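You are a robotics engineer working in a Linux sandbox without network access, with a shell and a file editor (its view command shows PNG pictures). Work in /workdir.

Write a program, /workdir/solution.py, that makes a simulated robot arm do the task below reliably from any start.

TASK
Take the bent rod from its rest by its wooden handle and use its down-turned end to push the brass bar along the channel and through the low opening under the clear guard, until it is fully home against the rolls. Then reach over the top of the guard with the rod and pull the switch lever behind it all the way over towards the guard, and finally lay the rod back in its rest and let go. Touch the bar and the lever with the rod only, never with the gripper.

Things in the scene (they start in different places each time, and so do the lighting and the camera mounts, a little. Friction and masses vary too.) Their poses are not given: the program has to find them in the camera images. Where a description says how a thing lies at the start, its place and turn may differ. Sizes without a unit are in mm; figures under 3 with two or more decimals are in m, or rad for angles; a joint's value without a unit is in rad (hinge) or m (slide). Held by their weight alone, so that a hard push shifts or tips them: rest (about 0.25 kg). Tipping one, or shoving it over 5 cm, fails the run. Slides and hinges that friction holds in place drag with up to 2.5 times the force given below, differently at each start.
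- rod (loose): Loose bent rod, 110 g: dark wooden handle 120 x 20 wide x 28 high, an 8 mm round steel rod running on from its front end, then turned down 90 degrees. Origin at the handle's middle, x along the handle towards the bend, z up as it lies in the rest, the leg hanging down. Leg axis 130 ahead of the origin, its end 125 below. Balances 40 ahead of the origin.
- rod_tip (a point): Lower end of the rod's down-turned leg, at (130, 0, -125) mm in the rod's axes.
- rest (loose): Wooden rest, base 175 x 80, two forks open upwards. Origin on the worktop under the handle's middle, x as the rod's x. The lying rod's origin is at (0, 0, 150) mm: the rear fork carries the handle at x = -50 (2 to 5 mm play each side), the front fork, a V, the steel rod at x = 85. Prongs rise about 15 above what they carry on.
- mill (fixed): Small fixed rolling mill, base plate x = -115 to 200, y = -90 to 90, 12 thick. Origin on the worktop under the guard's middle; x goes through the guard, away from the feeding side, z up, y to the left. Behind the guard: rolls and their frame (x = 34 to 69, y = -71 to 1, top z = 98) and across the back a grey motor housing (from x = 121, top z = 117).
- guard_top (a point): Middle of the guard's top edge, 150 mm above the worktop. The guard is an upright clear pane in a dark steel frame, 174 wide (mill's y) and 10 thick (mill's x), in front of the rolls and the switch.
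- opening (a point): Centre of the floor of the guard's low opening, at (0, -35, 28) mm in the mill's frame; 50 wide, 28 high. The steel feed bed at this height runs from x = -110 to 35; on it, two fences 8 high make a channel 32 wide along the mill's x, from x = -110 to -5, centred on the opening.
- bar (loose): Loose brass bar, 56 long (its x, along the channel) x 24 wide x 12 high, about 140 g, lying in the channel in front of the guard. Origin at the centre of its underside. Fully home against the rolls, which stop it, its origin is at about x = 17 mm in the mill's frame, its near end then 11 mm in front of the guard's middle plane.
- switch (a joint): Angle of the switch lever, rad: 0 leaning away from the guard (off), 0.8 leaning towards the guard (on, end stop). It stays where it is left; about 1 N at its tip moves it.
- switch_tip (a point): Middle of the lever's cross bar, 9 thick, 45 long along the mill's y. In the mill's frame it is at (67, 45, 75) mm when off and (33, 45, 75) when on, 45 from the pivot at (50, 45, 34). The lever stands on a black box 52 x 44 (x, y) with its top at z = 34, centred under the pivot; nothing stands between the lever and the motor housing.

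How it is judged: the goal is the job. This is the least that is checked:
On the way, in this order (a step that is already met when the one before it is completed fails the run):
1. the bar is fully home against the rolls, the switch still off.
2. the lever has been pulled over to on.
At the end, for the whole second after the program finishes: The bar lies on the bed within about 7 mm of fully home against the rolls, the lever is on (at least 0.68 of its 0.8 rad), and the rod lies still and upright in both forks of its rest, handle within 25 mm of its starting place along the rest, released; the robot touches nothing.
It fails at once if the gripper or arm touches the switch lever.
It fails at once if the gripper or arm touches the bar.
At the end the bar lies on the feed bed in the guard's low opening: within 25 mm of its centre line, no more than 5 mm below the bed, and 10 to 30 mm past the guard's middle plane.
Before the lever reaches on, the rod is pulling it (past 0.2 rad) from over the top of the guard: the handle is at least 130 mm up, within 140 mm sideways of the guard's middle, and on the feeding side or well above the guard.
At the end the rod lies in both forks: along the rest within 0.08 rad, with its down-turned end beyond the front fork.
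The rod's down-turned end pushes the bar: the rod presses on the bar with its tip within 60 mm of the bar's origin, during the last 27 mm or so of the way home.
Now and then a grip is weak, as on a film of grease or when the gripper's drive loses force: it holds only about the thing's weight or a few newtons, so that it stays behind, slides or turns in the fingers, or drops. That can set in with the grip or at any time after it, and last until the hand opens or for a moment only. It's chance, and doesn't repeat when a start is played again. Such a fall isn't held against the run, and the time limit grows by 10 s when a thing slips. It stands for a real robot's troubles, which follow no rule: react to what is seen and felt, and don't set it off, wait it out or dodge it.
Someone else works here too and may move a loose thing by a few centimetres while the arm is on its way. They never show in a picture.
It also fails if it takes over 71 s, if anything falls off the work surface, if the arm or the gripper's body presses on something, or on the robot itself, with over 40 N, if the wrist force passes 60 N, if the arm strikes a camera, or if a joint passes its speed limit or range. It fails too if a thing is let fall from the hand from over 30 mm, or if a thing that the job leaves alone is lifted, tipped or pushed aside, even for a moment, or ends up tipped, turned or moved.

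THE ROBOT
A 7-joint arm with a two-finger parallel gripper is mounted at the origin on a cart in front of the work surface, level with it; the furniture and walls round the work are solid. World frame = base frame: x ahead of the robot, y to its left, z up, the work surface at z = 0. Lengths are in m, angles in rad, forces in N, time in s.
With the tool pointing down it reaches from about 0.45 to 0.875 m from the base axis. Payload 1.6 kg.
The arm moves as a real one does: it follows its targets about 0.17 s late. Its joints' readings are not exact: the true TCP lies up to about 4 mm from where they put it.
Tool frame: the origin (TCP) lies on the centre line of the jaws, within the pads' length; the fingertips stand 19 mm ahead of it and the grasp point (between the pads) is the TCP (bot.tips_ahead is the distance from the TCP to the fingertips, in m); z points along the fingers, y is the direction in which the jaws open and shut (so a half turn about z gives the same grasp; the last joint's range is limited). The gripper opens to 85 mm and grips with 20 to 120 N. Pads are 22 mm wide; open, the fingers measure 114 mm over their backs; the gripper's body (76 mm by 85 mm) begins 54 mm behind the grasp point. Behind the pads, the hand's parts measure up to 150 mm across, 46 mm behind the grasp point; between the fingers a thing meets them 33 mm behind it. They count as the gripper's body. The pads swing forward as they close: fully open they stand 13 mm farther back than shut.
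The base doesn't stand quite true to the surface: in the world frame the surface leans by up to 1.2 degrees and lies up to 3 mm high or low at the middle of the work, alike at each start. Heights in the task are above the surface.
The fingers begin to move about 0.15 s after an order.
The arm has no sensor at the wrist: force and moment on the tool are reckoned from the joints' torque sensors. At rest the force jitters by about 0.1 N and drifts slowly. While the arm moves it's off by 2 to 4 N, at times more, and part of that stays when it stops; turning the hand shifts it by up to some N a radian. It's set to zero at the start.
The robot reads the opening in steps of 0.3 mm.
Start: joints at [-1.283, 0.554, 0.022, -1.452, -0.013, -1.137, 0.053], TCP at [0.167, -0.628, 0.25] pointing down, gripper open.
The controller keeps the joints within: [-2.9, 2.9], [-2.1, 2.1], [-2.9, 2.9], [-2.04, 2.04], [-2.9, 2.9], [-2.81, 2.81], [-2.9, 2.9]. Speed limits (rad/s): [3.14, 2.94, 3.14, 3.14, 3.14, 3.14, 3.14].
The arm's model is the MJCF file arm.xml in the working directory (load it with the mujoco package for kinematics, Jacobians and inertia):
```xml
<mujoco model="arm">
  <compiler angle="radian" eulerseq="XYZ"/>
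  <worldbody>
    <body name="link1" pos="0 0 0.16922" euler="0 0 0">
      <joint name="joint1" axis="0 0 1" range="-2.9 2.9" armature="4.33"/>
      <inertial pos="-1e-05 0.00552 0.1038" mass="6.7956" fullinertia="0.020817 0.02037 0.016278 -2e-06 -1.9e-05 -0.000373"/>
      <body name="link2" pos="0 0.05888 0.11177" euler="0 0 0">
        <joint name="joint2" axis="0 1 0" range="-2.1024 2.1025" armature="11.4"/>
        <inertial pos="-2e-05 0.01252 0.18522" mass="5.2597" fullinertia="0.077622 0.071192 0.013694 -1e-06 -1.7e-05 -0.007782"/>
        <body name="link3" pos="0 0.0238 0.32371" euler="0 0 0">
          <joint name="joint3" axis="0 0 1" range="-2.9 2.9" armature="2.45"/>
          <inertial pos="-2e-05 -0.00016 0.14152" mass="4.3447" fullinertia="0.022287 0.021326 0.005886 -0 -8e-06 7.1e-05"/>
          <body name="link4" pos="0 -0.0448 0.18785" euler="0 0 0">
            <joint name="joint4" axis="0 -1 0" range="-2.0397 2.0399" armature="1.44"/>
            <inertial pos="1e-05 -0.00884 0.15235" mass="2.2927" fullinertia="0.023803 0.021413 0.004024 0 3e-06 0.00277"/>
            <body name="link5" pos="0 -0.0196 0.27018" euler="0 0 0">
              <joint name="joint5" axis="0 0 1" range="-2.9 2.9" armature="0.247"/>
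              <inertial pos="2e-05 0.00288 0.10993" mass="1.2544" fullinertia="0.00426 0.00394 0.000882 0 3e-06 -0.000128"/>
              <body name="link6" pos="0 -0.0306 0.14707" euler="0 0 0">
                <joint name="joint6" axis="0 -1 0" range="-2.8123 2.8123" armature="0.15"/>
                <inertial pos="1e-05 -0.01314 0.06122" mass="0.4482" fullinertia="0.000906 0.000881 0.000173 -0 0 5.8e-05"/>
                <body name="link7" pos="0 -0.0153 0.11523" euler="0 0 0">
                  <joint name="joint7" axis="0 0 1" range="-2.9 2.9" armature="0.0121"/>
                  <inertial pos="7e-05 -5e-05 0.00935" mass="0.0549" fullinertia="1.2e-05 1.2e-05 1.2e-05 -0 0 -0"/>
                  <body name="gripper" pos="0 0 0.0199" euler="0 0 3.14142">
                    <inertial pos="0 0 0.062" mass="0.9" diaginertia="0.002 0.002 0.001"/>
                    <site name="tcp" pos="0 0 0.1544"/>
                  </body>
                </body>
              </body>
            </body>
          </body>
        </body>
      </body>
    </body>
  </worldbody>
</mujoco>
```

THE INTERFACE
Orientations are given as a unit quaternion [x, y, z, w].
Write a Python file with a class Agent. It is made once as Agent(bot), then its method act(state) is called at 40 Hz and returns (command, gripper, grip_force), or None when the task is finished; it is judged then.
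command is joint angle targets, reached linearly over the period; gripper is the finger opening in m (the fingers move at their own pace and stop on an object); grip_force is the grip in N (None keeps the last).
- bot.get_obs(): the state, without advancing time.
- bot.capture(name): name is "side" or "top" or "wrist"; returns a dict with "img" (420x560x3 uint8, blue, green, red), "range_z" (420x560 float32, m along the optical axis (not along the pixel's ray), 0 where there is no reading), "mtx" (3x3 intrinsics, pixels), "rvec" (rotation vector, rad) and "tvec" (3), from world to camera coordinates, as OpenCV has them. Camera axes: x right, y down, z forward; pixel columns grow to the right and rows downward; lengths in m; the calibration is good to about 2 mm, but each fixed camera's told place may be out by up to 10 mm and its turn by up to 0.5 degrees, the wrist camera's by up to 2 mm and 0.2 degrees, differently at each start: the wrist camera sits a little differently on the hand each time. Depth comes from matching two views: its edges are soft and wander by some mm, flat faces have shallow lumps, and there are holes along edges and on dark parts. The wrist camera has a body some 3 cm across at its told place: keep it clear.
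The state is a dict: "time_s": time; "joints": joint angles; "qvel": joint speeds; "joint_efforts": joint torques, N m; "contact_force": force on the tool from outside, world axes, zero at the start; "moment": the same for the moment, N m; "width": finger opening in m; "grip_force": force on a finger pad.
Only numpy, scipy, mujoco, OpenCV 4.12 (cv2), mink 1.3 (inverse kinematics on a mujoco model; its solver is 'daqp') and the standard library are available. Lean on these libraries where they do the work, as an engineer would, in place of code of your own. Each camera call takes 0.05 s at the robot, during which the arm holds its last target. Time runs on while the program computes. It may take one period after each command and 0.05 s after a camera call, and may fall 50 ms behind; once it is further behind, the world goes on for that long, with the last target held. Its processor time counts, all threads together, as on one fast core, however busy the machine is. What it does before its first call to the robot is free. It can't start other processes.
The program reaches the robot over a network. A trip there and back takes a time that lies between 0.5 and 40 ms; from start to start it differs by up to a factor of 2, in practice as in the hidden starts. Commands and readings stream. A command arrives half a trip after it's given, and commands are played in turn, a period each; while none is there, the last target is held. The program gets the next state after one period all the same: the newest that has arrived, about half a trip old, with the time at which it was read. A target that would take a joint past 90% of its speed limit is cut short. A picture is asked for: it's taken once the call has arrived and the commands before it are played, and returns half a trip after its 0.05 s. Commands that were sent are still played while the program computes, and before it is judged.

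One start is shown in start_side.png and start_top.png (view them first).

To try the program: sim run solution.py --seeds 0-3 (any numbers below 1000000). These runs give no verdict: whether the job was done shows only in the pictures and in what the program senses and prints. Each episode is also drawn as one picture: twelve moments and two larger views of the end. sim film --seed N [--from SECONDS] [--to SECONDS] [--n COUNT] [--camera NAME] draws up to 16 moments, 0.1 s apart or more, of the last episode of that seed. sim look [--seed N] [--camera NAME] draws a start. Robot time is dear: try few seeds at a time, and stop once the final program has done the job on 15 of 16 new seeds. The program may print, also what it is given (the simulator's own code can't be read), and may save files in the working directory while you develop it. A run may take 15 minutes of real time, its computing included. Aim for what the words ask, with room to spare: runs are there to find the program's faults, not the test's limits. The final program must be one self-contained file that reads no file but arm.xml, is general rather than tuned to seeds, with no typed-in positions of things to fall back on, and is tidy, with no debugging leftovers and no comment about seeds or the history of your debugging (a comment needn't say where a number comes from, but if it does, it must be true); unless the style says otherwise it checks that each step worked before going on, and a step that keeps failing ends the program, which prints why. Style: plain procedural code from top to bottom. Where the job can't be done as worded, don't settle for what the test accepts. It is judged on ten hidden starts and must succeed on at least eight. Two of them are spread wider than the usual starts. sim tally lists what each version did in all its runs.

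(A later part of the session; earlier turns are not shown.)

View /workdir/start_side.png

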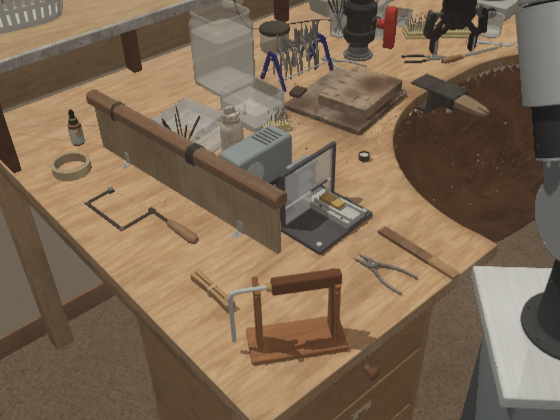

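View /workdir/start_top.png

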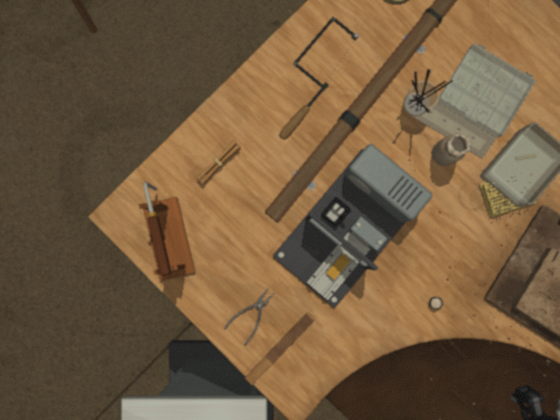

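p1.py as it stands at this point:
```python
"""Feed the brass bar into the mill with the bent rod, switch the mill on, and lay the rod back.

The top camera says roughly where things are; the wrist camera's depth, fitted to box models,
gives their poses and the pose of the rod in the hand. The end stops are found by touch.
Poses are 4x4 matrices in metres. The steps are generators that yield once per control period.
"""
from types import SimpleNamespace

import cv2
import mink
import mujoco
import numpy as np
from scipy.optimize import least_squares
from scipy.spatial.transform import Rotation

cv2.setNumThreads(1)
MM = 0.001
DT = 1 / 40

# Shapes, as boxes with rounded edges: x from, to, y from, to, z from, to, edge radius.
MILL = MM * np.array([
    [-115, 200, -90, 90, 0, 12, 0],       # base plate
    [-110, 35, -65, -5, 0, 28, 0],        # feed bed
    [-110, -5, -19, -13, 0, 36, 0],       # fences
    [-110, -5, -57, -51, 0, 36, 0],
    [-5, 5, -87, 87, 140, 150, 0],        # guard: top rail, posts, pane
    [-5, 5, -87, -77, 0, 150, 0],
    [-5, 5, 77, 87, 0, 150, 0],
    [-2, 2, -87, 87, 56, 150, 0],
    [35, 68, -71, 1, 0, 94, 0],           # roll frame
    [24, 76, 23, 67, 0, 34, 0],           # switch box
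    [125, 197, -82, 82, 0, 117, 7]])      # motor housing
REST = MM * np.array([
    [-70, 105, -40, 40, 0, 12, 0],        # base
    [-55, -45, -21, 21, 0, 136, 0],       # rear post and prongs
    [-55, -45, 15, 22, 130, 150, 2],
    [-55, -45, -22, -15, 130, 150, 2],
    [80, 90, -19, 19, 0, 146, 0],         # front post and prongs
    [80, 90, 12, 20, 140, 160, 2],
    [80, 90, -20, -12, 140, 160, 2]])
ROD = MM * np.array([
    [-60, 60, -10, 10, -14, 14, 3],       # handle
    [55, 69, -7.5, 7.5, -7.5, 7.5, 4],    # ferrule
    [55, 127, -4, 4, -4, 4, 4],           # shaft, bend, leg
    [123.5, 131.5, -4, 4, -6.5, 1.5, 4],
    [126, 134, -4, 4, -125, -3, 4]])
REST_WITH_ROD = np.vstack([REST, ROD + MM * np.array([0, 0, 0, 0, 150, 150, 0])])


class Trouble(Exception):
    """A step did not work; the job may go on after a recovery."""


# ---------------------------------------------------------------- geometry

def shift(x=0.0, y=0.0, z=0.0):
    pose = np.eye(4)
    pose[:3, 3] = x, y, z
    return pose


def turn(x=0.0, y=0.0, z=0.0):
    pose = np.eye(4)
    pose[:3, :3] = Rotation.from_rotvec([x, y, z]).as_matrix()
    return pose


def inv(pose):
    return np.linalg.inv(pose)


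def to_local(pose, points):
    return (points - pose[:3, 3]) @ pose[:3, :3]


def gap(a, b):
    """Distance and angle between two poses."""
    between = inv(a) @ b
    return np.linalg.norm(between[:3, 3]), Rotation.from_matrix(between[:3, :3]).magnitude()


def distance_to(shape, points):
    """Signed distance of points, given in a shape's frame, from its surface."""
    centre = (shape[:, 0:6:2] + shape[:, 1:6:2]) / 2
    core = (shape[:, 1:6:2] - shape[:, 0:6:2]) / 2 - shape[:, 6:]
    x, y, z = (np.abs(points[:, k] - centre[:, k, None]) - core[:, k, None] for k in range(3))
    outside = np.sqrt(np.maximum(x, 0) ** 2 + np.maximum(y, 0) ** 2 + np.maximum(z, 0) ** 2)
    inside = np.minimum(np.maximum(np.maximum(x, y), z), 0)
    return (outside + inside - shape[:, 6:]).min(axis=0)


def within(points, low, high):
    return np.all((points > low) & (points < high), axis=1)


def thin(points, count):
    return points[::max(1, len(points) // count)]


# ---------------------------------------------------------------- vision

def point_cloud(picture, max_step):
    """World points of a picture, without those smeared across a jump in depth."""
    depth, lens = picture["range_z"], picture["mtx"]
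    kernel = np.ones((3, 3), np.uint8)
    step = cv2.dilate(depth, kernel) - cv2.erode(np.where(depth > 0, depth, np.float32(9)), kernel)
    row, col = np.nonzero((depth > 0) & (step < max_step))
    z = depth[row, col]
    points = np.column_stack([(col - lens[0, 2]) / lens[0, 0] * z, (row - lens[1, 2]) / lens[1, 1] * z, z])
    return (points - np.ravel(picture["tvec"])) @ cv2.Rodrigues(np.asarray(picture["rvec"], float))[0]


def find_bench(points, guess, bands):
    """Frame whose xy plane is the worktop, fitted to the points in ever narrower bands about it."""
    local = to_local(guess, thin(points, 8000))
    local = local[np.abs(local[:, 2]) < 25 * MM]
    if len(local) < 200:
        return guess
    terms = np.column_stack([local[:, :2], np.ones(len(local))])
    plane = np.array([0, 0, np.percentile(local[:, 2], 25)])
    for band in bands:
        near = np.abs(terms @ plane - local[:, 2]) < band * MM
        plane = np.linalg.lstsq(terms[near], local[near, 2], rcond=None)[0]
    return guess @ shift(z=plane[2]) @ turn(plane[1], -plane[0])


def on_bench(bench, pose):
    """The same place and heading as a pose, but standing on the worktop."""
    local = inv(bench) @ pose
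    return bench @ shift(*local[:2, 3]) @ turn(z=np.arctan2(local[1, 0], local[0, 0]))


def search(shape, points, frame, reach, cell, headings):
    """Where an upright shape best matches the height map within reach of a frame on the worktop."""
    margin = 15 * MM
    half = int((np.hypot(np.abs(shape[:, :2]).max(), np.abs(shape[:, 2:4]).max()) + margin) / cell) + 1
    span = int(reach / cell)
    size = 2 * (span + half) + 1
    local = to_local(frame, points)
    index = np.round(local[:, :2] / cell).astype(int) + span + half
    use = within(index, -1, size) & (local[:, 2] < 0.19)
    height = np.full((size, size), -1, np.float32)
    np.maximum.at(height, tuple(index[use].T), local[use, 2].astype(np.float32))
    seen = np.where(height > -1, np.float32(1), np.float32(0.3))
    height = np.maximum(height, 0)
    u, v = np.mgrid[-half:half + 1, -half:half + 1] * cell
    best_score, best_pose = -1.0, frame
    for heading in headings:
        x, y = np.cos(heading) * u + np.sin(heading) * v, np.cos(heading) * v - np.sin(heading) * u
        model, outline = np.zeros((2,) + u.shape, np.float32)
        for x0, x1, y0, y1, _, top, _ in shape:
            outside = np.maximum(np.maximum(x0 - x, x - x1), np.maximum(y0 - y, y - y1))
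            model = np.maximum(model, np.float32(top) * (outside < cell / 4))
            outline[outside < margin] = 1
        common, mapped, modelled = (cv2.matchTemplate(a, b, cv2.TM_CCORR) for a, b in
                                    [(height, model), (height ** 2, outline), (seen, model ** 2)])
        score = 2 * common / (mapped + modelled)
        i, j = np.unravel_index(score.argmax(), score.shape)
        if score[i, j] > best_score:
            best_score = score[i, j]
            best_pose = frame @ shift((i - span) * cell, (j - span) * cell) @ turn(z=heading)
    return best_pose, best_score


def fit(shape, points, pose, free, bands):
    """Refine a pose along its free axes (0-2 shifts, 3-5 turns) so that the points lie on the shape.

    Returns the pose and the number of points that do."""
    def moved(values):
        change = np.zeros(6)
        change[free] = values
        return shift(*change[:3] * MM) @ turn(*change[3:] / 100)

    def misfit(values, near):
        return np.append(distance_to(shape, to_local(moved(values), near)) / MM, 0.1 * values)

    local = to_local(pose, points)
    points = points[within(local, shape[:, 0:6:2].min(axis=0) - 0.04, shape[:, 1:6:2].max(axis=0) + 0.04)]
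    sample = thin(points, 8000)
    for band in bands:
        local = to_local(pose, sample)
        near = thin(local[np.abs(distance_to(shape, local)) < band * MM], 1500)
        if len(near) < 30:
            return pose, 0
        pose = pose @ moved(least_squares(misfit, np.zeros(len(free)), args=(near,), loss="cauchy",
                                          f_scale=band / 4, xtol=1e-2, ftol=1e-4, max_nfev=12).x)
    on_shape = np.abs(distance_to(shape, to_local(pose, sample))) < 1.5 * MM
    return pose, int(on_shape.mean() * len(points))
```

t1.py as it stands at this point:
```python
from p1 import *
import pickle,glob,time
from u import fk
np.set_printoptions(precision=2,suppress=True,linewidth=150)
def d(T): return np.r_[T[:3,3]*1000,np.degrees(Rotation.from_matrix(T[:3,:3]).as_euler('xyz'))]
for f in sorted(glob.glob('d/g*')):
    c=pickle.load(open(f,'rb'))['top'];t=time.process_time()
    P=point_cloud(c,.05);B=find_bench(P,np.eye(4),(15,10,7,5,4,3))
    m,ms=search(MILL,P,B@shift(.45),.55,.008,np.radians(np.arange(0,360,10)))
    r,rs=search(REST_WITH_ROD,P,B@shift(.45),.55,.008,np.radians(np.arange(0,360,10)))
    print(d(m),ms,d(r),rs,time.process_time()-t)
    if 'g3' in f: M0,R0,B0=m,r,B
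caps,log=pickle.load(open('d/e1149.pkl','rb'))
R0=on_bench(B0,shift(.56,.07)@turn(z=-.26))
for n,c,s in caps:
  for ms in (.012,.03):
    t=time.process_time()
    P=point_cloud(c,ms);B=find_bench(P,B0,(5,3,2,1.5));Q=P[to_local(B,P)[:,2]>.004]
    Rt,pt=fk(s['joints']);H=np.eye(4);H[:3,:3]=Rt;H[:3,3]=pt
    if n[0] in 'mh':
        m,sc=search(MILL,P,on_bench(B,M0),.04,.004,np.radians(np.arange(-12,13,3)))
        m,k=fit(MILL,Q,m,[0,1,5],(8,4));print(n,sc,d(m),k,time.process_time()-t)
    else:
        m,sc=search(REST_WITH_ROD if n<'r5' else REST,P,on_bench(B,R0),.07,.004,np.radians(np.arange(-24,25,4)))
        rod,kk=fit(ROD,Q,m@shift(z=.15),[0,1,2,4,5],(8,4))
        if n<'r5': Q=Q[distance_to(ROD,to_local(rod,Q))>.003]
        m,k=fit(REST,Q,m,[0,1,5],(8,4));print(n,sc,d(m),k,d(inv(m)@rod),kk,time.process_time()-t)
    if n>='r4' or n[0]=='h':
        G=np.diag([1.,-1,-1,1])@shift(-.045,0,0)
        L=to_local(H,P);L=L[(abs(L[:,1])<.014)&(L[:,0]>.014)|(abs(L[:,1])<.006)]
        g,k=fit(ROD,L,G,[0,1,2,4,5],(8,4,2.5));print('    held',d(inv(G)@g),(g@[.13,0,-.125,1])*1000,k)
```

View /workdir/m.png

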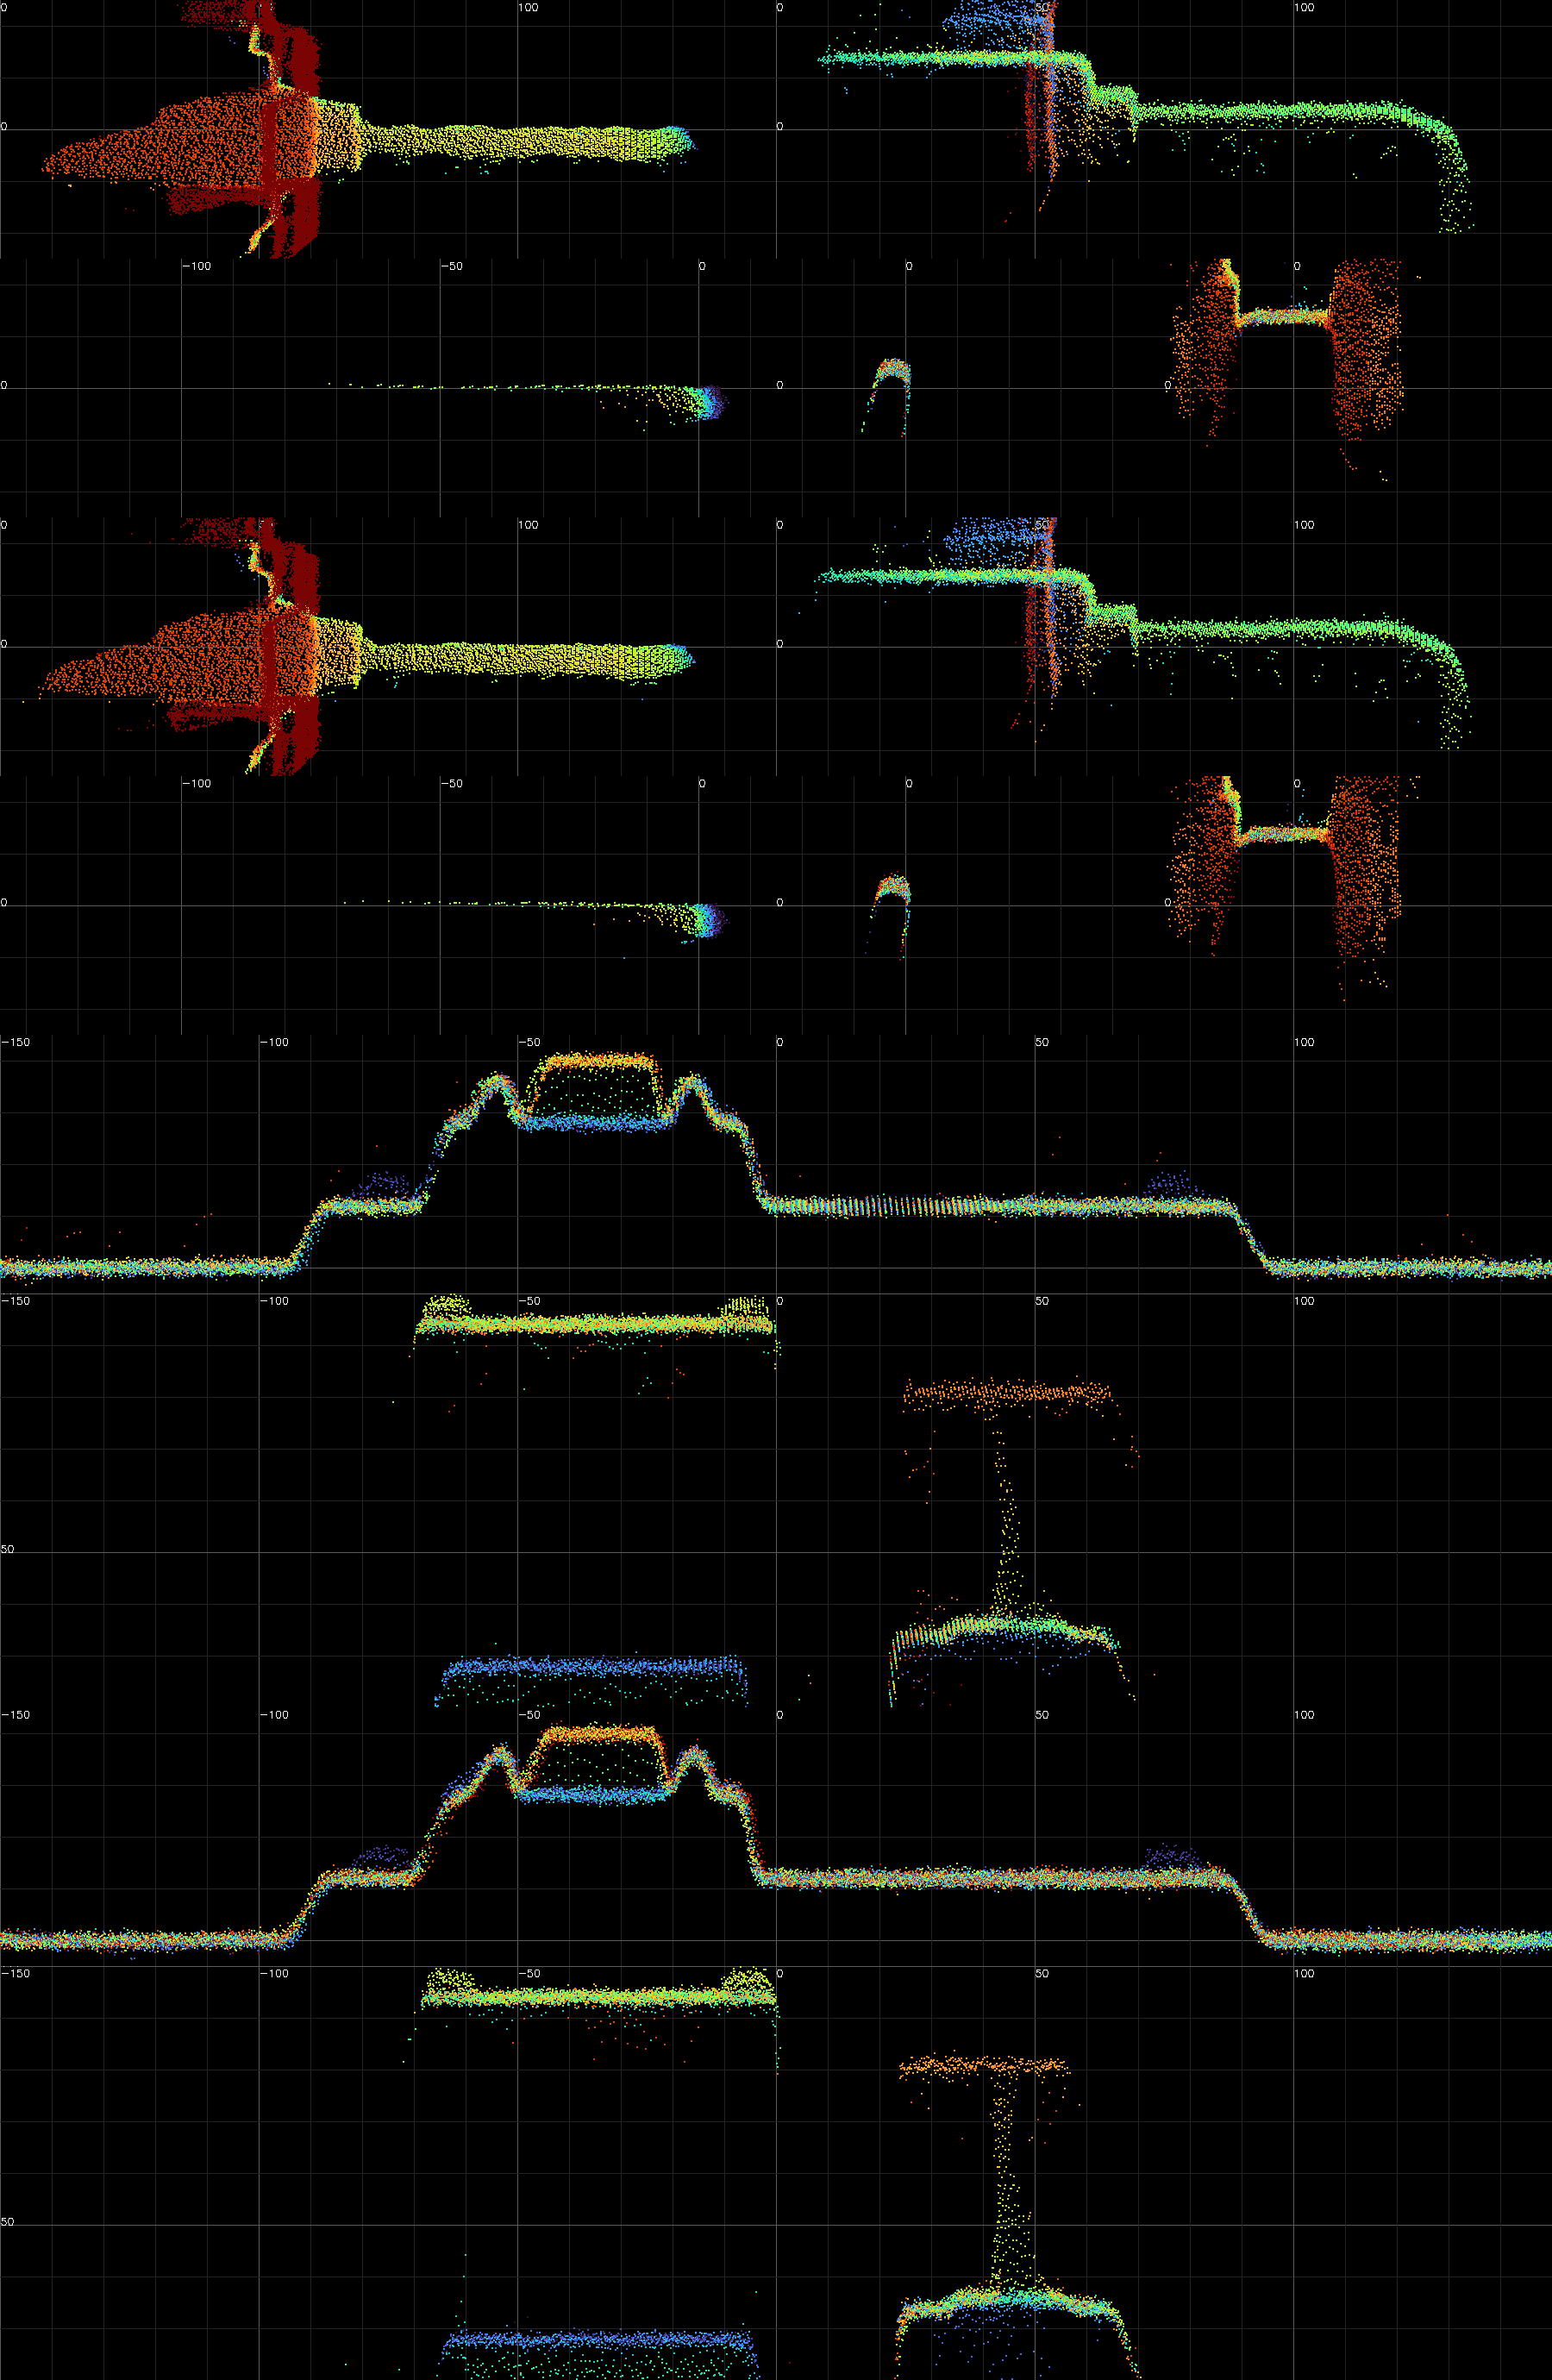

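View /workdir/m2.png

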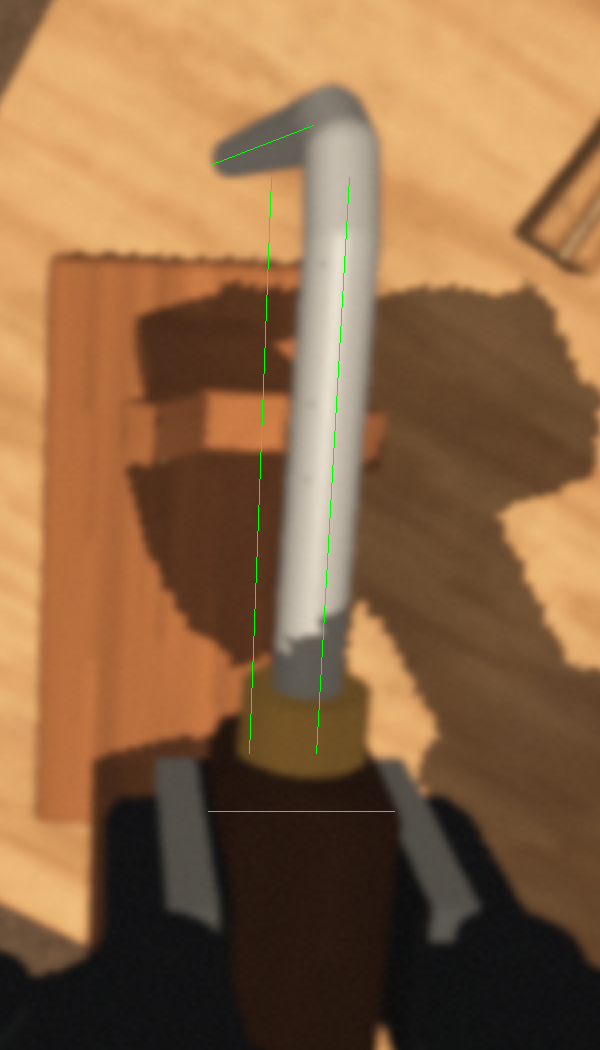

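```bash
cd /workdir; python - <<'E'
s=open('p1.py').read()
s=s.replace('''    [55, 127, -4, 4, -4, 4, 4],           # shaft, bend, leg
    [123.5, 131.5, -4, 4, -6.5, 1.5, 4],
    [126, 134, -4, 4, -125, -3, 4]])''','''    [55, 123, -4, 4, -4, 4, 4],           # shaft, bend, leg
    [119.5, 127.5, -4, 4, -5.5, 2.5, 4],
    [122.5, 130.5, -4, 4, -7.5, 0.5, 4],
    [124.5, 132.5, -4, 4, -10.5, -2.5, 4],
    [126, 134, -4, 4, -125, -7, 4]])''')
a=s.index('    u, v = np.mgrid');b=s.index('        common, mapped')
s=s[:a]+'''    x, y = np.mgrid[-half:half + 1, -half:half + 1] * cell
    tops, surround = np.zeros((2,) + x.shape, np.float32)
    for x0, x1, y0, y1, _, top, _ in shape:
        outside = np.maximum(np.maximum(x0 - x, x - x1), np.maximum(y0 - y, y - y1))
        tops = np.maximum(tops, np.float32(top) * (outside < cell / 2))
        surround[outside < margin] = 1
    best_score, best_pose = -1.0, frame
    for heading in headings:
        warp = cv2.getRotationMatrix2D((half, half), np.degrees(heading), 1)
        model, outline = (cv2.warpAffine(a, warp, x.shape) for a in (tops, surround))
'''+s[b:]
s=s.replace('''

class Trouble(Exception):
    """A step did not work; the job may go on after a recovery."""
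''','''
ROD_TIP = MM * np.array([130, 0, -125])
ROD_HEIGHT = 150 * MM                     # of the rod's origin, lying in the rest
GRIP_AT = MM * np.array([40, 0, -3])      # on the handle, where the rod balances
LEG_RADIUS = 4 * MM
CARRY_HEIGHT = 195 * MM                   # of the rod's tip

CHANNEL_Y = -35 * MM
BED_Z = 28 * MM
BAR_HOME = -11 * MM                       # the bar's near end
LEVER_PIVOT = MM * np.array([50, 45, 34])
LEVER_LENGTH = 45 * MM
LEVER_RADIUS = 4.5 * MM
LEVER_TRAVEL = 0.8

OPEN = 85 * MM
GRIP_FORCE = 100.0
WRIST_TO_TCP = 0.1743                     # the moment is reckoned about the last link's origin
ELBOW_LIMIT = 1.98
HAND_DOWN = np.diag([1.0, -1.0, -1.0, 1.0])  # fingers down, wrist camera towards +x
ATTEMPTS = 4


class Trouble(Exception):
    """A step did not work; the job may go on after a recovery."""


class GiveUp(Exception):
    """The job cannot be finished."""
''')
s+='''

def find_bar_end(points, mill):
    """The mill's x of the bar's near end: where the middle of the channel steps up from the bed."""
    local = to_local(mill, points)
    local = local[within(local, [-0.108, CHANNEL_Y - 7 * MM, BED_Z - 3 * MM],
                         [-4 * MM, CHANNEL_Y + 7 * MM, BED_Z + 15 * MM])]
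    high = local[:, 2] > BED_Z + 6 * MM
    if high.sum() < 15:
        raise Trouble("the bar is not seen in the channel")
    ends = np.arange(-0.112, -4 * MM, 0.25 * MM)
    on_bar = (local[:, 0] > ends[:, None]) & (local[:, 0] < ends[:, None] + 56 * MM)
    wrong = (on_bar != high).sum(axis=1)
    return np.median(ends[wrong == wrong.min()])


def find_lever_angle(points, mill):
    """The switch's angle, from the half of its cross bar that the rod stays away from."""
    local = to_local(mill, points) - LEVER_PIVOT
    local = local[within(local, MM * np.array([-28, 0, 40]), MM * np.array([28, 22, 53]))]
    if len(local) < 12:
        raise Trouble("the lever is not seen")
    return LEVER_TRAVEL / 2 - np.arcsin(np.median(local[:, 0]) / LEVER_LENGTH)


def find_held_rod(view, expected):
    """The rod's pose in the hand, where it can slide and turn in the plane of the pads."""
    local = to_local(view.hand, view.points)
    local = local[within(local, [-0.03, -14 * MM, -0.1], [0.17, 14 * MM, 0.17])]
    local = local[(local[:, 0] > 14 * MM) | (np.abs(local[:, 1]) < 5 * MM)]
    pose, count = fit(ROD, local, expected, [0, 1, 2, 4, 5], (6, 3))
    if steel_seen(local, pose):
        return pose
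    sample = thin(local, 400)
    guesses = [shift(x, 0, z) @ turn(y=angle) @ expected for x in MM * np.arange(-20, 21, 10)
               for z in MM * np.arange(-16, 33, 8) for angle in np.radians(np.arange(-64, 65, 8))]
    scores = [np.exp(-(distance_to(ROD, to_local(g, sample)) / (4 * MM)) ** 2).sum() for g in guesses]
    pose, count = fit(ROD, local, guesses[np.argmax(scores)], [0, 1, 2, 4, 5], (12, 6, 3))
    return pose if steel_seen(local, pose) else None


def steel_seen(points, rod):
    """Whether there are points all along the rod's shaft and round its bend."""
    local = to_local(rod, points)
    local = local[within(local, [0.07, -0.01, -0.02], [0.14, 0.01, 0.01])]
    along = local[np.abs(distance_to(ROD, local)) < 1.5 * MM, 0]
    return (np.histogram(along, MM * np.arange(72, 133, 10))[0] >= 8).sum() >= 5 and (along > 0.126).sum() >= 5


# ---------------------------------------------------------------- arm

def make_robot(bot):
    """Everything the steps share: the link to the robot, the commands, and what has been found."""
    model = mujoco.MjModel.from_xml_path("arm.xml")
    posture = mink.PostureTask(model, [0, 0, 0.01, 0, 0.002, 0, 0])
    posture.set_target(np.zeros(7))
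    return SimpleNamespace(
        bot=bot, state=None, joints=None, opening=OPEN, pace=1.0,
        arm=mink.Configuration(model), limits=[mink.ConfigurationLimit(model)], posture=posture,
        reach=mink.FrameTask("tcp", "site", position_cost=1.0, orientation_cost=0.5, lm_damping=1e-4),
        camera_mount=None, bench=None, mill=None, rest=None, bar_end=None, held=None)


def hand_pose(r, joints):
    r.arm.update(joints)
    return r.arm.get_transform_frame_to_world("tcp", "site").as_matrix()


def solve(r, hand, joints, rounds):
    r.arm.update(joints)
    r.reach.set_target(mink.SE3.from_matrix(hand))
    for _ in range(rounds):
        r.arm.integrate_inplace(mink.solve_ik(r.arm, [r.reach, r.posture], 1.0, "daqp", 1e-6, limits=r.limits), 1.0)
    return r.arm.q.copy()


def joints_for(r, hand):
    """Joint angles for a pose of the hand, or None if it is out of comfortable reach."""
    seed = r.joints.copy()
    seed[0] = np.arctan2(hand[1, 3], hand[0, 3])
    seed[6] = (seed[0] - np.arctan2(hand[1, 0], hand[0, 0]) + np.pi) % (2 * np.pi) - np.pi
    joints = solve(r, hand, np.clip(seed, -2.8, 2.8), 10)
    distance, angle = gap(hand_pose(r, joints), hand)
    return joints if distance < 0.5 * MM and angle < 0.005 and abs(joints[3]) < ELBOW_LIMIT else None


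def lean_for(r, pivot, hand):
    """The least forward lean about a pivot that brings a hand pose, given in the pivot's frame, within reach."""
    for angle in np.radians(np.arange(0, 31, 3)):
        if joints_for(r, pivot @ turn(y=angle) @ hand) is not None:
            return turn(y=angle)
    raise GiveUp("a pose is out of the arm's reach")


def load(r):
    """Force on the tool, and the moment about the TCP, which is much the quieter of the two."""
    force = r.state["contact_force"]
    fingers = hand_pose(r, r.state["joints"])[:3, 2]
    return np.r_[force, r.state["moment"] - np.cross(WRIST_TO_TCP * fingers, force)]


def tick(r):
    yield
    if r.held is not None and r.state["width"] < 10 * MM:
        r.held = None
        raise Trouble("the rod left the fingers")


def wait(r, seconds):
    for _ in range(round(seconds / DT)):
        yield from tick(r)


def follow(r, path):
    """Play joint targets, stopping at a bump."""
    usual = load(r)
    for joints in path:
        r.joints = joints
        yield from tick(r)
        change = load(r) - usual
        usual += 0.05 * change
        if np.linalg.norm(change[:3]) > 16 or np.linalg.norm(change[3:5]) > 1.0:
            r.joints = r.state["joints"].copy()
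            raise Trouble("the hand or the rod bumped into something")


def smooth_shares(r, distance, angle, speed):
    """Progress from 0 to 1 at each period of a minimum-jerk move."""
    seconds = max(0.25, np.sqrt(3.6 * distance) / r.pace, np.sqrt(1.7 * angle) / r.pace,
                  1.875 * distance / speed, 0.9 * angle)
    u = np.linspace(0, 1, int(seconds / DT) + 2)[1:]
    return u ** 3 * (10 - 15 * u + 6 * u ** 2)


def straight_path(r, start, goal, tool, shares):
    rotation = Rotation.from_matrix(start[:3, :3].T @ goal[:3, :3]).as_rotvec()
    for share in shares:
        pose = shift(*share * (goal - start)[:3, 3]) @ start @ turn(*share * rotation)
        yield solve(r, pose @ inv(tool), r.joints, 2)


def move(r, goal, tool=np.eye(4), speed=0.6):
    """Take a frame fixed in the hand to a goal along a straight line."""
    start = hand_pose(r, r.joints) @ tool
    yield from follow(r, straight_path(r, start, goal, tool, smooth_shares(r, *gap(start, goal), speed)))


def swing(r, pivot, hand):
    """Travel in joint space to a hand pose given in a pivot's frame, leaning if reach calls for it."""
    goal = pivot @ lean_for(r, pivot, hand) @ hand
    start, travel = r.joints, joints_for(r, goal) - r.joints
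    shares = smooth_shares(r, gap(hand_pose(r, start), goal)[0], np.abs(travel).max(), 0.7)
    yield from follow(r, (start + share * travel for share in shares))


def creep(r, goal, tool, felt):
    """Move slowly towards a goal until felt(change in load) holds; returns whether it did."""
    yield from wait(r, 0.15)
    readings = []
    for _ in range(4):
        yield from tick(r)
        readings.append(load(r))
    before = np.mean(readings, axis=0)
    start = hand_pose(r, r.joints) @ tool
    shares = np.linspace(0, 1, int(gap(start, goal)[0] / (6 * MM * DT)) + 2)[1:]
    for joints in straight_path(r, start, goal, tool, np.r_[shares, np.ones(8)]):
        r.joints = joints
        yield from tick(r)
        readings.append(load(r))
        if felt(np.mean(readings[-2:], axis=0) - before):
            r.joints = r.state["joints"].copy()
            return True
    return False


def camera_pose(picture):
    return inv(shift(*np.ravel(picture["tvec"])) @ turn(*np.ravel(picture["rvec"])))


def look(r):
    """A wrist picture as points above the worktop, with the hand's pose when it was taken."""
    yield from wait(r, 0.25)
    picture = r.bot.capture("wrist")
    points = point_cloud(picture, 15 * MM)
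    r.bench = find_bench(points, r.bench, (5, 3, 2, 1.5))
    return SimpleNamespace(points=points[to_local(r.bench, points)[:, 2] > 4 * MM], everything=points,
                           hand=camera_pose(picture) @ inv(r.camera_mount))


# ---------------------------------------------------------------- the job

def tip_tool(r):
    return r.held @ shift(*ROD_TIP)


def move_tip(r, goal, speed=0.6):
    yield from move(r, goal, tip_tool(r), speed)


def press_tip(r, goal, direction):
    """Creep on with the rod's tip, along a level direction, until a hard stop is felt."""
    axis = np.cross([0, 0, 1], direction)
    return (yield from creep(r, goal, tip_tool(r), lambda change: change[3:] @ axis > 3.0 * abs(ROD_TIP[2])))


def rise(r):
    """Go straight up until the rod's tip, or the empty hand, is at carrying height."""
    hand = hand_pose(r, r.joints)
    lowest = hand if r.held is None else hand @ tip_tool(r) @ shift(z=0)
    short = CARRY_HEIGHT + (60 * MM if r.held is None else 0) - (inv(r.bench) @ lowest)[2, 3]
    if short > 5 * MM:
        yield from move(r, shift(*short * r.bench[:3, 2]) @ hand)


def check_grip(r, view):
    """Measure the rod in the hand anew, and object if it has slipped or the grip has gone weak."""
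    before, held = tip_tool(r), find_held_rod(view, r.held)
    if held is None:
        raise Trouble("the rod is not seen in the hand")
    r.held = held
    slip = gap(before, tip_tool(r))[0]
    if slip > 5 * MM:
        raise Trouble(f"the rod slipped in the fingers, by {slip / MM:.0f} mm at its tip")
    if r.state["grip_force"] < GRIP_FORCE / 3:
        raise Trouble("the grip is weak")


def measure_mill(r, view):
    mill, count = fit(MILL, view.points, on_bench(r.bench, r.mill), [0, 1, 5], (8, 4))
    if count < 5000:
        raise Trouble("the mill is not seen where it was expected")
    r.mill = mill


def measure_rest(r, view, shape):
    """Find the rest anew near where it last was, as someone may have moved it."""
    rest, _ = search(shape, view.everything, on_bench(r.bench, r.rest), 70 * MM, 4 * MM,
                     np.radians(np.arange(-24, 25, 6)))
    rest, count = fit(shape, view.points, rest, [0, 1, 5], (10, 5, 3))
    if count < 1500:
        raise Trouble("the rest is not seen where it was expected")
    r.rest = rest


def measure_lying_rod(r, view):
    measure_rest(r, view, REST_WITH_ROD)
    rod, _ = fit(ROD, view.points, r.rest @ shift(z=ROD_HEIGHT), [0, 1, 2, 4, 5], (10, 5, 3))
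    if not steel_seen(view.points, rod):
        raise Trouble("the rod is not seen in its rest")
    return rod


def survey(r):
    """Find the mill and the rest from above, then look closely at the mill."""
    r.joints = r.state["joints"].copy()
    r.camera_mount = inv(hand_pose(r, r.joints)) @ camera_pose(r.bot.capture("wrist"))
    points = point_cloud(r.bot.capture("top"), 50 * MM)
    r.bench = find_bench(points, np.eye(4), (15, 10, 7, 5, 4, 3))
    workspace, all_round = r.bench @ shift(0.45), np.radians(np.arange(0, 360, 10))
    r.mill, mill_match = search(MILL, points, workspace, 0.6, 8 * MM, all_round)
    r.rest, rest_match = search(REST_WITH_ROD, points, workspace, 0.6, 8 * MM, all_round)
    if min(mill_match, rest_match) < 0.6:
        raise GiveUp("the top camera does not show the mill and the rod in its rest")
    yield from swing(r, r.mill @ shift(-0.04, 0, 0.29), HAND_DOWN)
    view = yield from look(r)
    r.mill, _ = search(MILL, view.everything, on_bench(r.bench, r.mill), 40 * MM, 5 * MM,
                       np.radians(np.arange(-12, 13, 4)))
    measure_mill(r, view)
    r.bar_end = find_bar_end(view.points, r.mill)


def take_rod(r):
    r.opening, r.pace = OPEN, 1.0
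    yield from rise(r)
    yield from swing(r, r.rest @ shift(0.02, 0, 0.26), HAND_DOWN)
    rod = measure_lying_rod(r, (yield from look(r)))
    grasp = shift(*GRIP_AT) @ lean_for(r, rod @ shift(*GRIP_AT), HAND_DOWN) @ HAND_DOWN
    for height in (50 * MM, 0):
        for _ in range(ATTEMPTS):
            yield from move(r, rod @ shift(z=height) @ grasp, speed=0.2)
            before, rod = rod, measure_lying_rod(r, (yield from look(r)))
            if gap(before, rod)[0] < (8 if height else 2) * MM:
                break
        else:
            raise Trouble("the rod does not stay in one place")
    r.opening = 0.0
    yield from wait(r, 0.8)
    if not 16 * MM < r.state["width"] < 23 * MM:
        raise Trouble("the fingers did not close on the handle")
    r.held = inv(grasp)
    yield from move(r, rod @ shift(z=20 * MM) @ grasp, speed=0.08)
    try:
        check_grip(r, (yield from look(r)))
    except Trouble:
        yield from let_go(r)
        raise


def push_bar(r):
    """Push with the leg upright and the handle swung to the side, which keeps the hand within reach."""
    def at(x, z):
        return r.mill @ shift(x, CHANNEL_Y, z)

    push_z, home_x = BED_Z + 4 * MM, BAR_HOME - LEG_RADIUS
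    for side_angle in np.radians([55, 65, 75]):
        aside = turn(z=side_angle)
        if joints_for(r, at(home_x - 8 * MM, push_z) @ aside @ inv(tip_tool(r))) is not None:
            break

    def reachable(x, z):
        return at(x, z) @ lean_for(r, at(x, push_z), aside @ inv(tip_tool(r))) @ aside

    yield from rise(r)
    above = reachable(min(r.bar_end - 14 * MM, -60 * MM), CARRY_HEIGHT)
    yield from swing(r, above, inv(tip_tool(r)))
    check_grip(r, (yield from look(r)))
    for _ in range(3):
        yield from move_tip(r, reachable(min(r.bar_end - 14 * MM, -45 * MM), BED_Z + 30 * MM))
        view = yield from look(r)
        check_grip(r, view)
        measure_mill(r, view)
        r.bar_end = find_bar_end(view.points, r.mill)
        start_x = r.bar_end - 14 * MM
        yield from move_tip(r, reachable(start_x, BED_Z + 22 * MM))
        yield from move_tip(r, reachable(start_x, push_z), speed=0.08)
        yield from move_tip(r, at(home_x - 5 * MM, push_z) @ aside, speed=0.08)
        stopped = yield from press_tip(r, at(home_x + 4 * MM, push_z) @ aside, r.mill[:3, 0])
        yield from move_tip(r, reachable(home_x - 35 * MM, push_z + 10 * MM))
        view = yield from look(r)
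        check_grip(r, view)
        r.bar_end = find_bar_end(view.points, r.mill)
        if stopped and r.bar_end > BAR_HOME - 3 * MM:
            return
    raise Trouble("the bar does not go home")


def pull_lever(r):
    """Hook the leg behind the cross bar, beside the lever's stem, and draw it towards the guard."""
    def at(x, z):
        return r.mill @ shift(x, LEVER_PIVOT[1] - 10 * MM, z)

    behind_x, pull_z = 95 * MM, 62 * MM
    on_x = LEVER_PIVOT[0] - LEVER_LENGTH * np.sin(LEVER_TRAVEL / 2) + LEVER_RADIUS + LEG_RADIUS
    for side_angle in np.radians([0, 15, 30, 45]):
        aside = turn(z=side_angle)
        if joints_for(r, at(on_x - 5 * MM, pull_z) @ aside @ inv(tip_tool(r))) is not None:
            break
    yield from rise(r)
    yield from swing(r, at(behind_x, CARRY_HEIGHT), aside @ inv(tip_tool(r)))
    for _ in range(3):
        view = yield from look(r)
        check_grip(r, view)
        measure_mill(r, view)
        yield from move_tip(r, at(behind_x, pull_z) @ aside, speed=0.25)
        yield from move_tip(r, at(on_x + 5 * MM, pull_z) @ aside, speed=0.08)
        stopped = yield from press_tip(r, at(on_x - 5 * MM, pull_z) @ aside, -r.mill[:3, 0])
        yield from move_tip(r, at(on_x + 25 * MM, pull_z + 10 * MM) @ aside)
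        view = yield from look(r)
        check_grip(r, view)
        if stopped and find_lever_angle(view.points, r.mill) > LEVER_TRAVEL - 0.07:
            return
        yield from move_tip(r, at(behind_x, pull_z + 40 * MM) @ aside)
    raise Trouble("the lever does not go over")


def let_go(r):
    """Lower the rod, held just over the rest, until the forks carry it, and open the hand."""
    if r.held is not None:
        yield from move(r, r.rest @ shift(z=ROD_HEIGHT + 3 * MM), r.held, speed=0.08)
        yield from creep(r, r.rest @ shift(z=ROD_HEIGHT - 2 * MM), r.held, lambda change: change[2] > 4.0)
    r.held, r.opening = None, OPEN
    yield from wait(r, 0.6)


def lay_back(r):
    """Carry the rod to the rest, wherever that now stands, lay it in and see that it lies right."""
    carry_z = CARRY_HEIGHT - ROD_TIP[2]
    yield from rise(r)
    yield from swing(r, r.rest @ shift(-0.03, -0.02, carry_z), inv(r.held))
    for height in (carry_z - 0.02, ROD_HEIGHT + 35 * MM):
        view = yield from look(r)
        held = find_held_rod(view, r.held)
        r.held = r.held if held is None else held
        measure_rest(r, view, REST)
        yield from move(r, r.rest @ shift(z=height), r.held, speed=0.3)
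    for _ in range(ATTEMPTS):
        view = yield from look(r)
        rest, rod = r.rest, r.held
        held = find_held_rod(view, r.held)
        r.held = r.held if held is None else held
        measure_rest(r, view, REST)
        if gap(rest, r.rest)[0] < 4 * MM and gap(rod, r.held)[0] < 4 * MM:
            break
        yield from move(r, r.rest @ shift(z=ROD_HEIGHT + 35 * MM), r.held, speed=0.3)
    yield from let_go(r)


def check_rod_lies(r):
    yield from move(r, shift(z=70 * MM) @ hand_pose(r, r.joints))
    view = yield from look(r)
    rod = measure_lying_rod(r, view)
    rest, _ = fit(REST, view.points[distance_to(ROD, to_local(rod, view.points)) > 3 * MM], r.rest, [0, 1, 5], (6, 3))
    seat = rest @ shift(z=ROD_HEIGHT)
    if np.any(np.abs(to_local(seat, rod[:3, 3])) > MM * np.array([10, 6, 3])) or gap(seat, rod)[1] > 0.06:
        raise Trouble("the rod does not lie right in the forks")


def job(r):
    steps = [push_bar, pull_lever]
    try:
        yield from survey(r)
        for _ in range(ATTEMPTS + 1):
            try:
                if r.held is not None:
                    r.pace = 0.7
                    yield from lay_back(r)
                yield from take_rod(r)
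                while steps:
                    yield from steps[0](r)
                    steps.pop(0)
                yield from lay_back(r)
                yield from check_rod_lies(r)
                print("Done: the bar is home, the lever is on and the rod lies in its rest.")
                return
            except Trouble as trouble:
                print(f"At {r.state['time_s']:.1f} s: {trouble}.")
        raise GiveUp("the steps keep failing")
    except (Trouble, GiveUp) as reason:
        print(f"Stopping: {reason}.")


class Agent:
    def __init__(self, bot):
        self.robot = make_robot(bot)
        self.job = job(self.robot)

    def act(self, state):
        self.robot.state = state
        try:
            next(self.job)
        except StopIteration:
            return None
        return self.robot.joints, self.robot.opening, GRIP_FORCE
'''
open('solution.py','w').write(s)
E
cat > hook.py <<'E'

# ---- development recorder
import pickle as _pk, os as _os, traceback as _tb
_A=Agent; _R=[None]; _ev=[]
np.set_printoptions(precision=1,suppress=True,linewidth=160)
def _d(T): return np.r_[T[:3,3]*1000,np.degrees(Rotation.from_matrix(T[:3,:3]).as_euler('xyz'))]
def _p(*a): _ev.append(f"{_R[0].state['time_s']:.1f} "+' '.join(map(str,a)))
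def _wrap(name,fmt):
    f=globals()[name]
    def g(*a,**k):
        o=f(*a,**k);_p(name,fmt(o,a));return o
    globals()[name]=g
_wrap('find_bar_end',lambda o,a:round(o*1000,1));_wrap('find_lever_angle',lambda o,a:round(o,3))
_wrap('find_held_rod',lambda o,a:None if o is None else _d(HAND_DOWN@o))
_wrap('measure_mill',lambda o,a:_d(a[0].mill));_wrap('measure_rest',lambda o,a:_d(a[0].rest))
_wrap('measure_lying_rod',lambda o,a:_d(inv(a[0].rest)@o))
_c=creep
def creep(r,goal,tool,felt):
    o=yield from _c(r,goal,tool,felt)
    _p('creep',o,'left',to_local(goal,(hand_pose(r,r.state['joints'])@tool)[:3,3])*1000);return o
class _Bot:
    def __init__(s,b): s.b=b;s.caps=[]
    def capture(s,n):
        c=s.b.capture(n);r=_R[0];s.caps.append((n,dict(c,range_z=c['range_z']),r.state['time_s'],dict(mill=r.mill,rest=r.rest,held=r.held,bench=r.bench,mount=r.camera_mount)));return c
class Agent(_A):
    def __init__(s,bot):
        s.b=_Bot(bot);super().__init__(s.b);_R[0]=s.robot;s.log=[]
    def act(s,st):
        try: o=super().act(st)
        except Exception: _tb.print_exc();o=None
        if o is None or st['time_s']>79:
            n=f'd/r{_os.getpid()}';print('rec',n,'end',st['time_s'],'min grip',min([x['grip_force'] for x,q,h in s.log if h] or [0]));open(n+'.txt','w').write('\n'.join(_ev)+'\n');_pk.dump((s.b.caps,s.log),open(n+'.pkl','wb'));return None
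        s.log.append((st,o[0].copy(),s.robot.held is not None));return o
E
cat > go.sh <<'E'
cat solution.py hook.py > dev.py; sim run dev.py --seeds $1
E
python - <<'E'
import re
s=open('t1.py').read().replace('from p1','from solution')
s=s[:s.index('for n,c,s in caps')]+'''
r=make_robot(None);r.bench=B0;r.mill=M0;r.rest=R0
for n,c,s in caps:
    t=time.process_time();P=point_cloud(c,.015);r.bench=find_bench(P,r.bench,(5,3,2,1.5))
    v=SimpleNamespace(points=P[to_local(r.bench,P)[:,2]>.004],everything=P,hand=hand_pose(r,s['joints']))
    if n[0] in 'mh':
        measure_mill(r,v);print(n,d(r.mill),find_bar_end(v.points,r.mill))
        if n in('m0','m1','m3'):print(find_lever_angle(v.points,r.mill))
    elif n<'r5': print(n,d(measure_lying_rod(r,v)),d(r.rest))
    else: measure_rest(r,v,REST);print(n,d(r.rest))
    if n>='r5' or n[0]=='h':
        print(d(HAND_DOWN@find_held_rod(v,HAND_DOWN@shift(-.04))),d(HAND_DOWN@find_held_rod(v,turn(y=.4)@HAND_DOWN@shift(-.03,0,.01))))
    print('   ',time.process_time()-t)
'''
open('t3.py','w').write(s)
E
python t3.py
```

```text
[ 489.89 -335.95   -2.29   -0.34    1.11  -40.  ] 0.9462088 [497.92  40.04   0.54   0.45   1.07   0.  ] 0.86715835 0.7602883460000003
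[ 481.92 -400.02    4.16   -0.9     0.73  -40.01] 0.9333733 [545.89  -8.02   1.4   -0.22   1.13  -0.  ] 0.8815386 0.6708323010000004
[ 473.93 -335.97    0.34   -0.3     0.86  -40.  ] 0.933755 [553.94  72.02   1.47   0.17   0.9  -10.  ] 0.91808957 0.6511768150000004
[ 457.9  -399.99    6.88   -0.82    0.82  -50.01] 0.92675346 [593.88  64.01   4.93   0.3   -1.12 160.  ] 0.8819899 0.7300326920000004
[ 505.89 -367.99    2.75   -0.63    0.95  -40.01] 0.92431885 [481.9  -47.99   3.97  -0.07   1.14 -10.  ] 0.926111 0.8523323669999998
[ 497.89 -359.98   -2.1    -0.74    0.91  -50.01] 0.9244376 [489.9  -87.98  -0.87  -0.02  -1.17 170.  ] 0.90825266 0.804736524
m0 [ 456.02 -402.06    0.95   -0.45    0.55  -47.4 ] -0.06624999999999996
0.10593033132125435
    0.426891318
m1 [ 455.57 -402.21    1.28   -0.45    0.58  -47.44] -0.06487499999999996
0.11455291169051973
    0.38887213999999926
m2 [ 454.78 -403.33    1.43   -0.45    0.55  -47.31] -0.06349999999999996
    0.31521175199999973
Traceback (most recent call last):
  File "/workdir/t3.py", line 21, in <module>
    measure_mill(r,v);print(n,d(r.mill),find_bar_end(v.points,r.mill))
                                        ~~~~~~~~~~~~^^^^^^^^^^^^^^^^^
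  File "/workdir/solution.py", line 226, in find_bar_end
    raise Trouble("the bar is not seen in the channel")
solution.Trouble: the bar is not seen in the channel
```

```bash
cd /workdir; sed -i "s/measure_mill(r,v);print(n,d(r.mill),find_bar_end(v.points,r.mill))/measure_mill(r,v);print(n,d(r.mill),n!='m3' and find_bar_end(v.points,r.mill))/; s/^r=make_robot(None);/r=make_robot(None);import cProfile;pr=cProfile.Profile();pr.enable();/" t3.py; echo "pr.disable();import pstats;pstats.Stats(pr).sort_stats('tottime').print_stats(10)" >> t3.py; python t3.py | tail -n +7;  OMP_NUM_THREADS=1 OPENBLAS_NUM_THREADS=1 python t3.py | grep '^    0'
```

```text
m0 [ 456.02 -402.06    0.95   -0.45    0.55  -47.4 ] -0.06624999999999996
0.10593033132125435
    0.43364471699999996
m1 [ 455.57 -402.21    1.28   -0.45    0.58  -47.44] -0.06487499999999996
0.11455291169051973
    0.41494564200000017
m2 [ 454.78 -403.33    1.43   -0.45    0.55  -47.31] -0.06349999999999996
    0.31608394299999976
m3 [ 455.7  -402.05    0.97   -0.44    0.57  -47.37] False
0.09909754465084175
    0.3370663770000002
m4 [ 455.83 -404.56    1.1    -0.59    0.72  -47.52] -0.06374999999999996
    0.2715199030000006
r0 [555.56  75.34 150.26   0.1    0.88 -17.27] [553.99  77.03   0.16   0.1    0.76 -17.84]
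    0.5673556030000011
r1 [555.49  75.18 150.38   0.1    0.87 -17.42] [554.15  76.42   0.21   0.1    0.76 -17.69]
    0.5442812010000004
r2 [555.38  76.07 150.23   0.1    0.86 -17.19] [554.1   77.09   0.11   0.09   0.78 -17.52]
    0.5595007469999995
r3 [555.55  75.92 150.21   0.11   0.79 -17.47] [554.02  76.79   0.21   0.11   0.8  -17.5 ]
    0.5390387749999999
r4 [555.12  73.99 150.25   0.13   0.88 -16.27] [553.79  75.78   0.16   0.12   0.79 -16.86]
    0.5476565050000008
r5 [554.39  76.3    0.1    0.09   0.78 -17.57]
[-42.6   -1.3   -2.87  -0.01   0.85  -0.91] [-42.6   -1.28  -2.88   0.04   0.84  -0.92]
    0.7826610550000002
r6 [554.    76.21   0.19   0.11   0.78 -17.38]
[-42.71  -1.21  -2.82  -0.01   0.87  -0.97] [-42.65  -1.42  -2.82   0.06   0.88  -0.88]
    0.7644209960000001
h0 [ 454.62 -405.74    0.88   -0.61    0.74  -47.32] -0.06424999999999996
[-42.57  -1.4   -3.01  -0.01   0.74  -0.95] [-42.59  -1.28  -2.96   0.05   0.8   -1.01]
    0.71908846
h1 [ 454.9  -405.84    1.02   -0.61    0.73  -47.31] -0.06349999999999996
[-42.63  -1.23  -2.94  -0.01   0.83  -0.94] [-42.55  -1.18  -2.92   0.08   0.85  -0.98]
    0.6975978640000005
         318654 function calls (318015 primitive calls) in 3.128 seconds

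   Ordered by: internal time
   List reduced from 363 to 10 due to restriction <10>

   ncalls  tottime  percall  cumtime  percall filename:lineno(function)
     4731    0.644    0.000    1.186    0.000 /workdir/solution.py:109(distance_to)
    18924    0.488    0.000    0.488    0.000 /workdir/solution.py:113(<genexpr>)
     4814    0.266    0.000    0.266    0.000 /workdir/solution.py:99(to_local)
      189    0.187    0.001    0.187    0.001 {matchTemplate}
    11904    0.166    0.000    0.166    0.000 {method 'reduce' of 'numpy.ufunc' objects}
       14    0.145    0.010    0.212    0.015 /workdir/solution.py:129(point_cloud)
     4749    0.089    0.000    0.105    0.000 /workdir/solution.py:89(turn)
        7    0.064    0.009    0.353    0.050 /workdir/solution.py:160(search)
       72    0.063    0.001    0.159    0.002 /workdir/solution.py:119(within)
     2303    0.062    0.000    0.160    0.000 /workdir/solution.py:197(moved)


    0.11283359700000029
    0.10102203199999993
    0.08201199800000003
    0.09231561700000013
    0.09226005400000004
    0.21763396600000018
    0.20100959899999982
    0.22545218
    0.2208701750000004
    0.22642935600000014
    0.4612802829999998
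    0.4440372109999995
    0.40163904699999975
    0.4071528339999997
```

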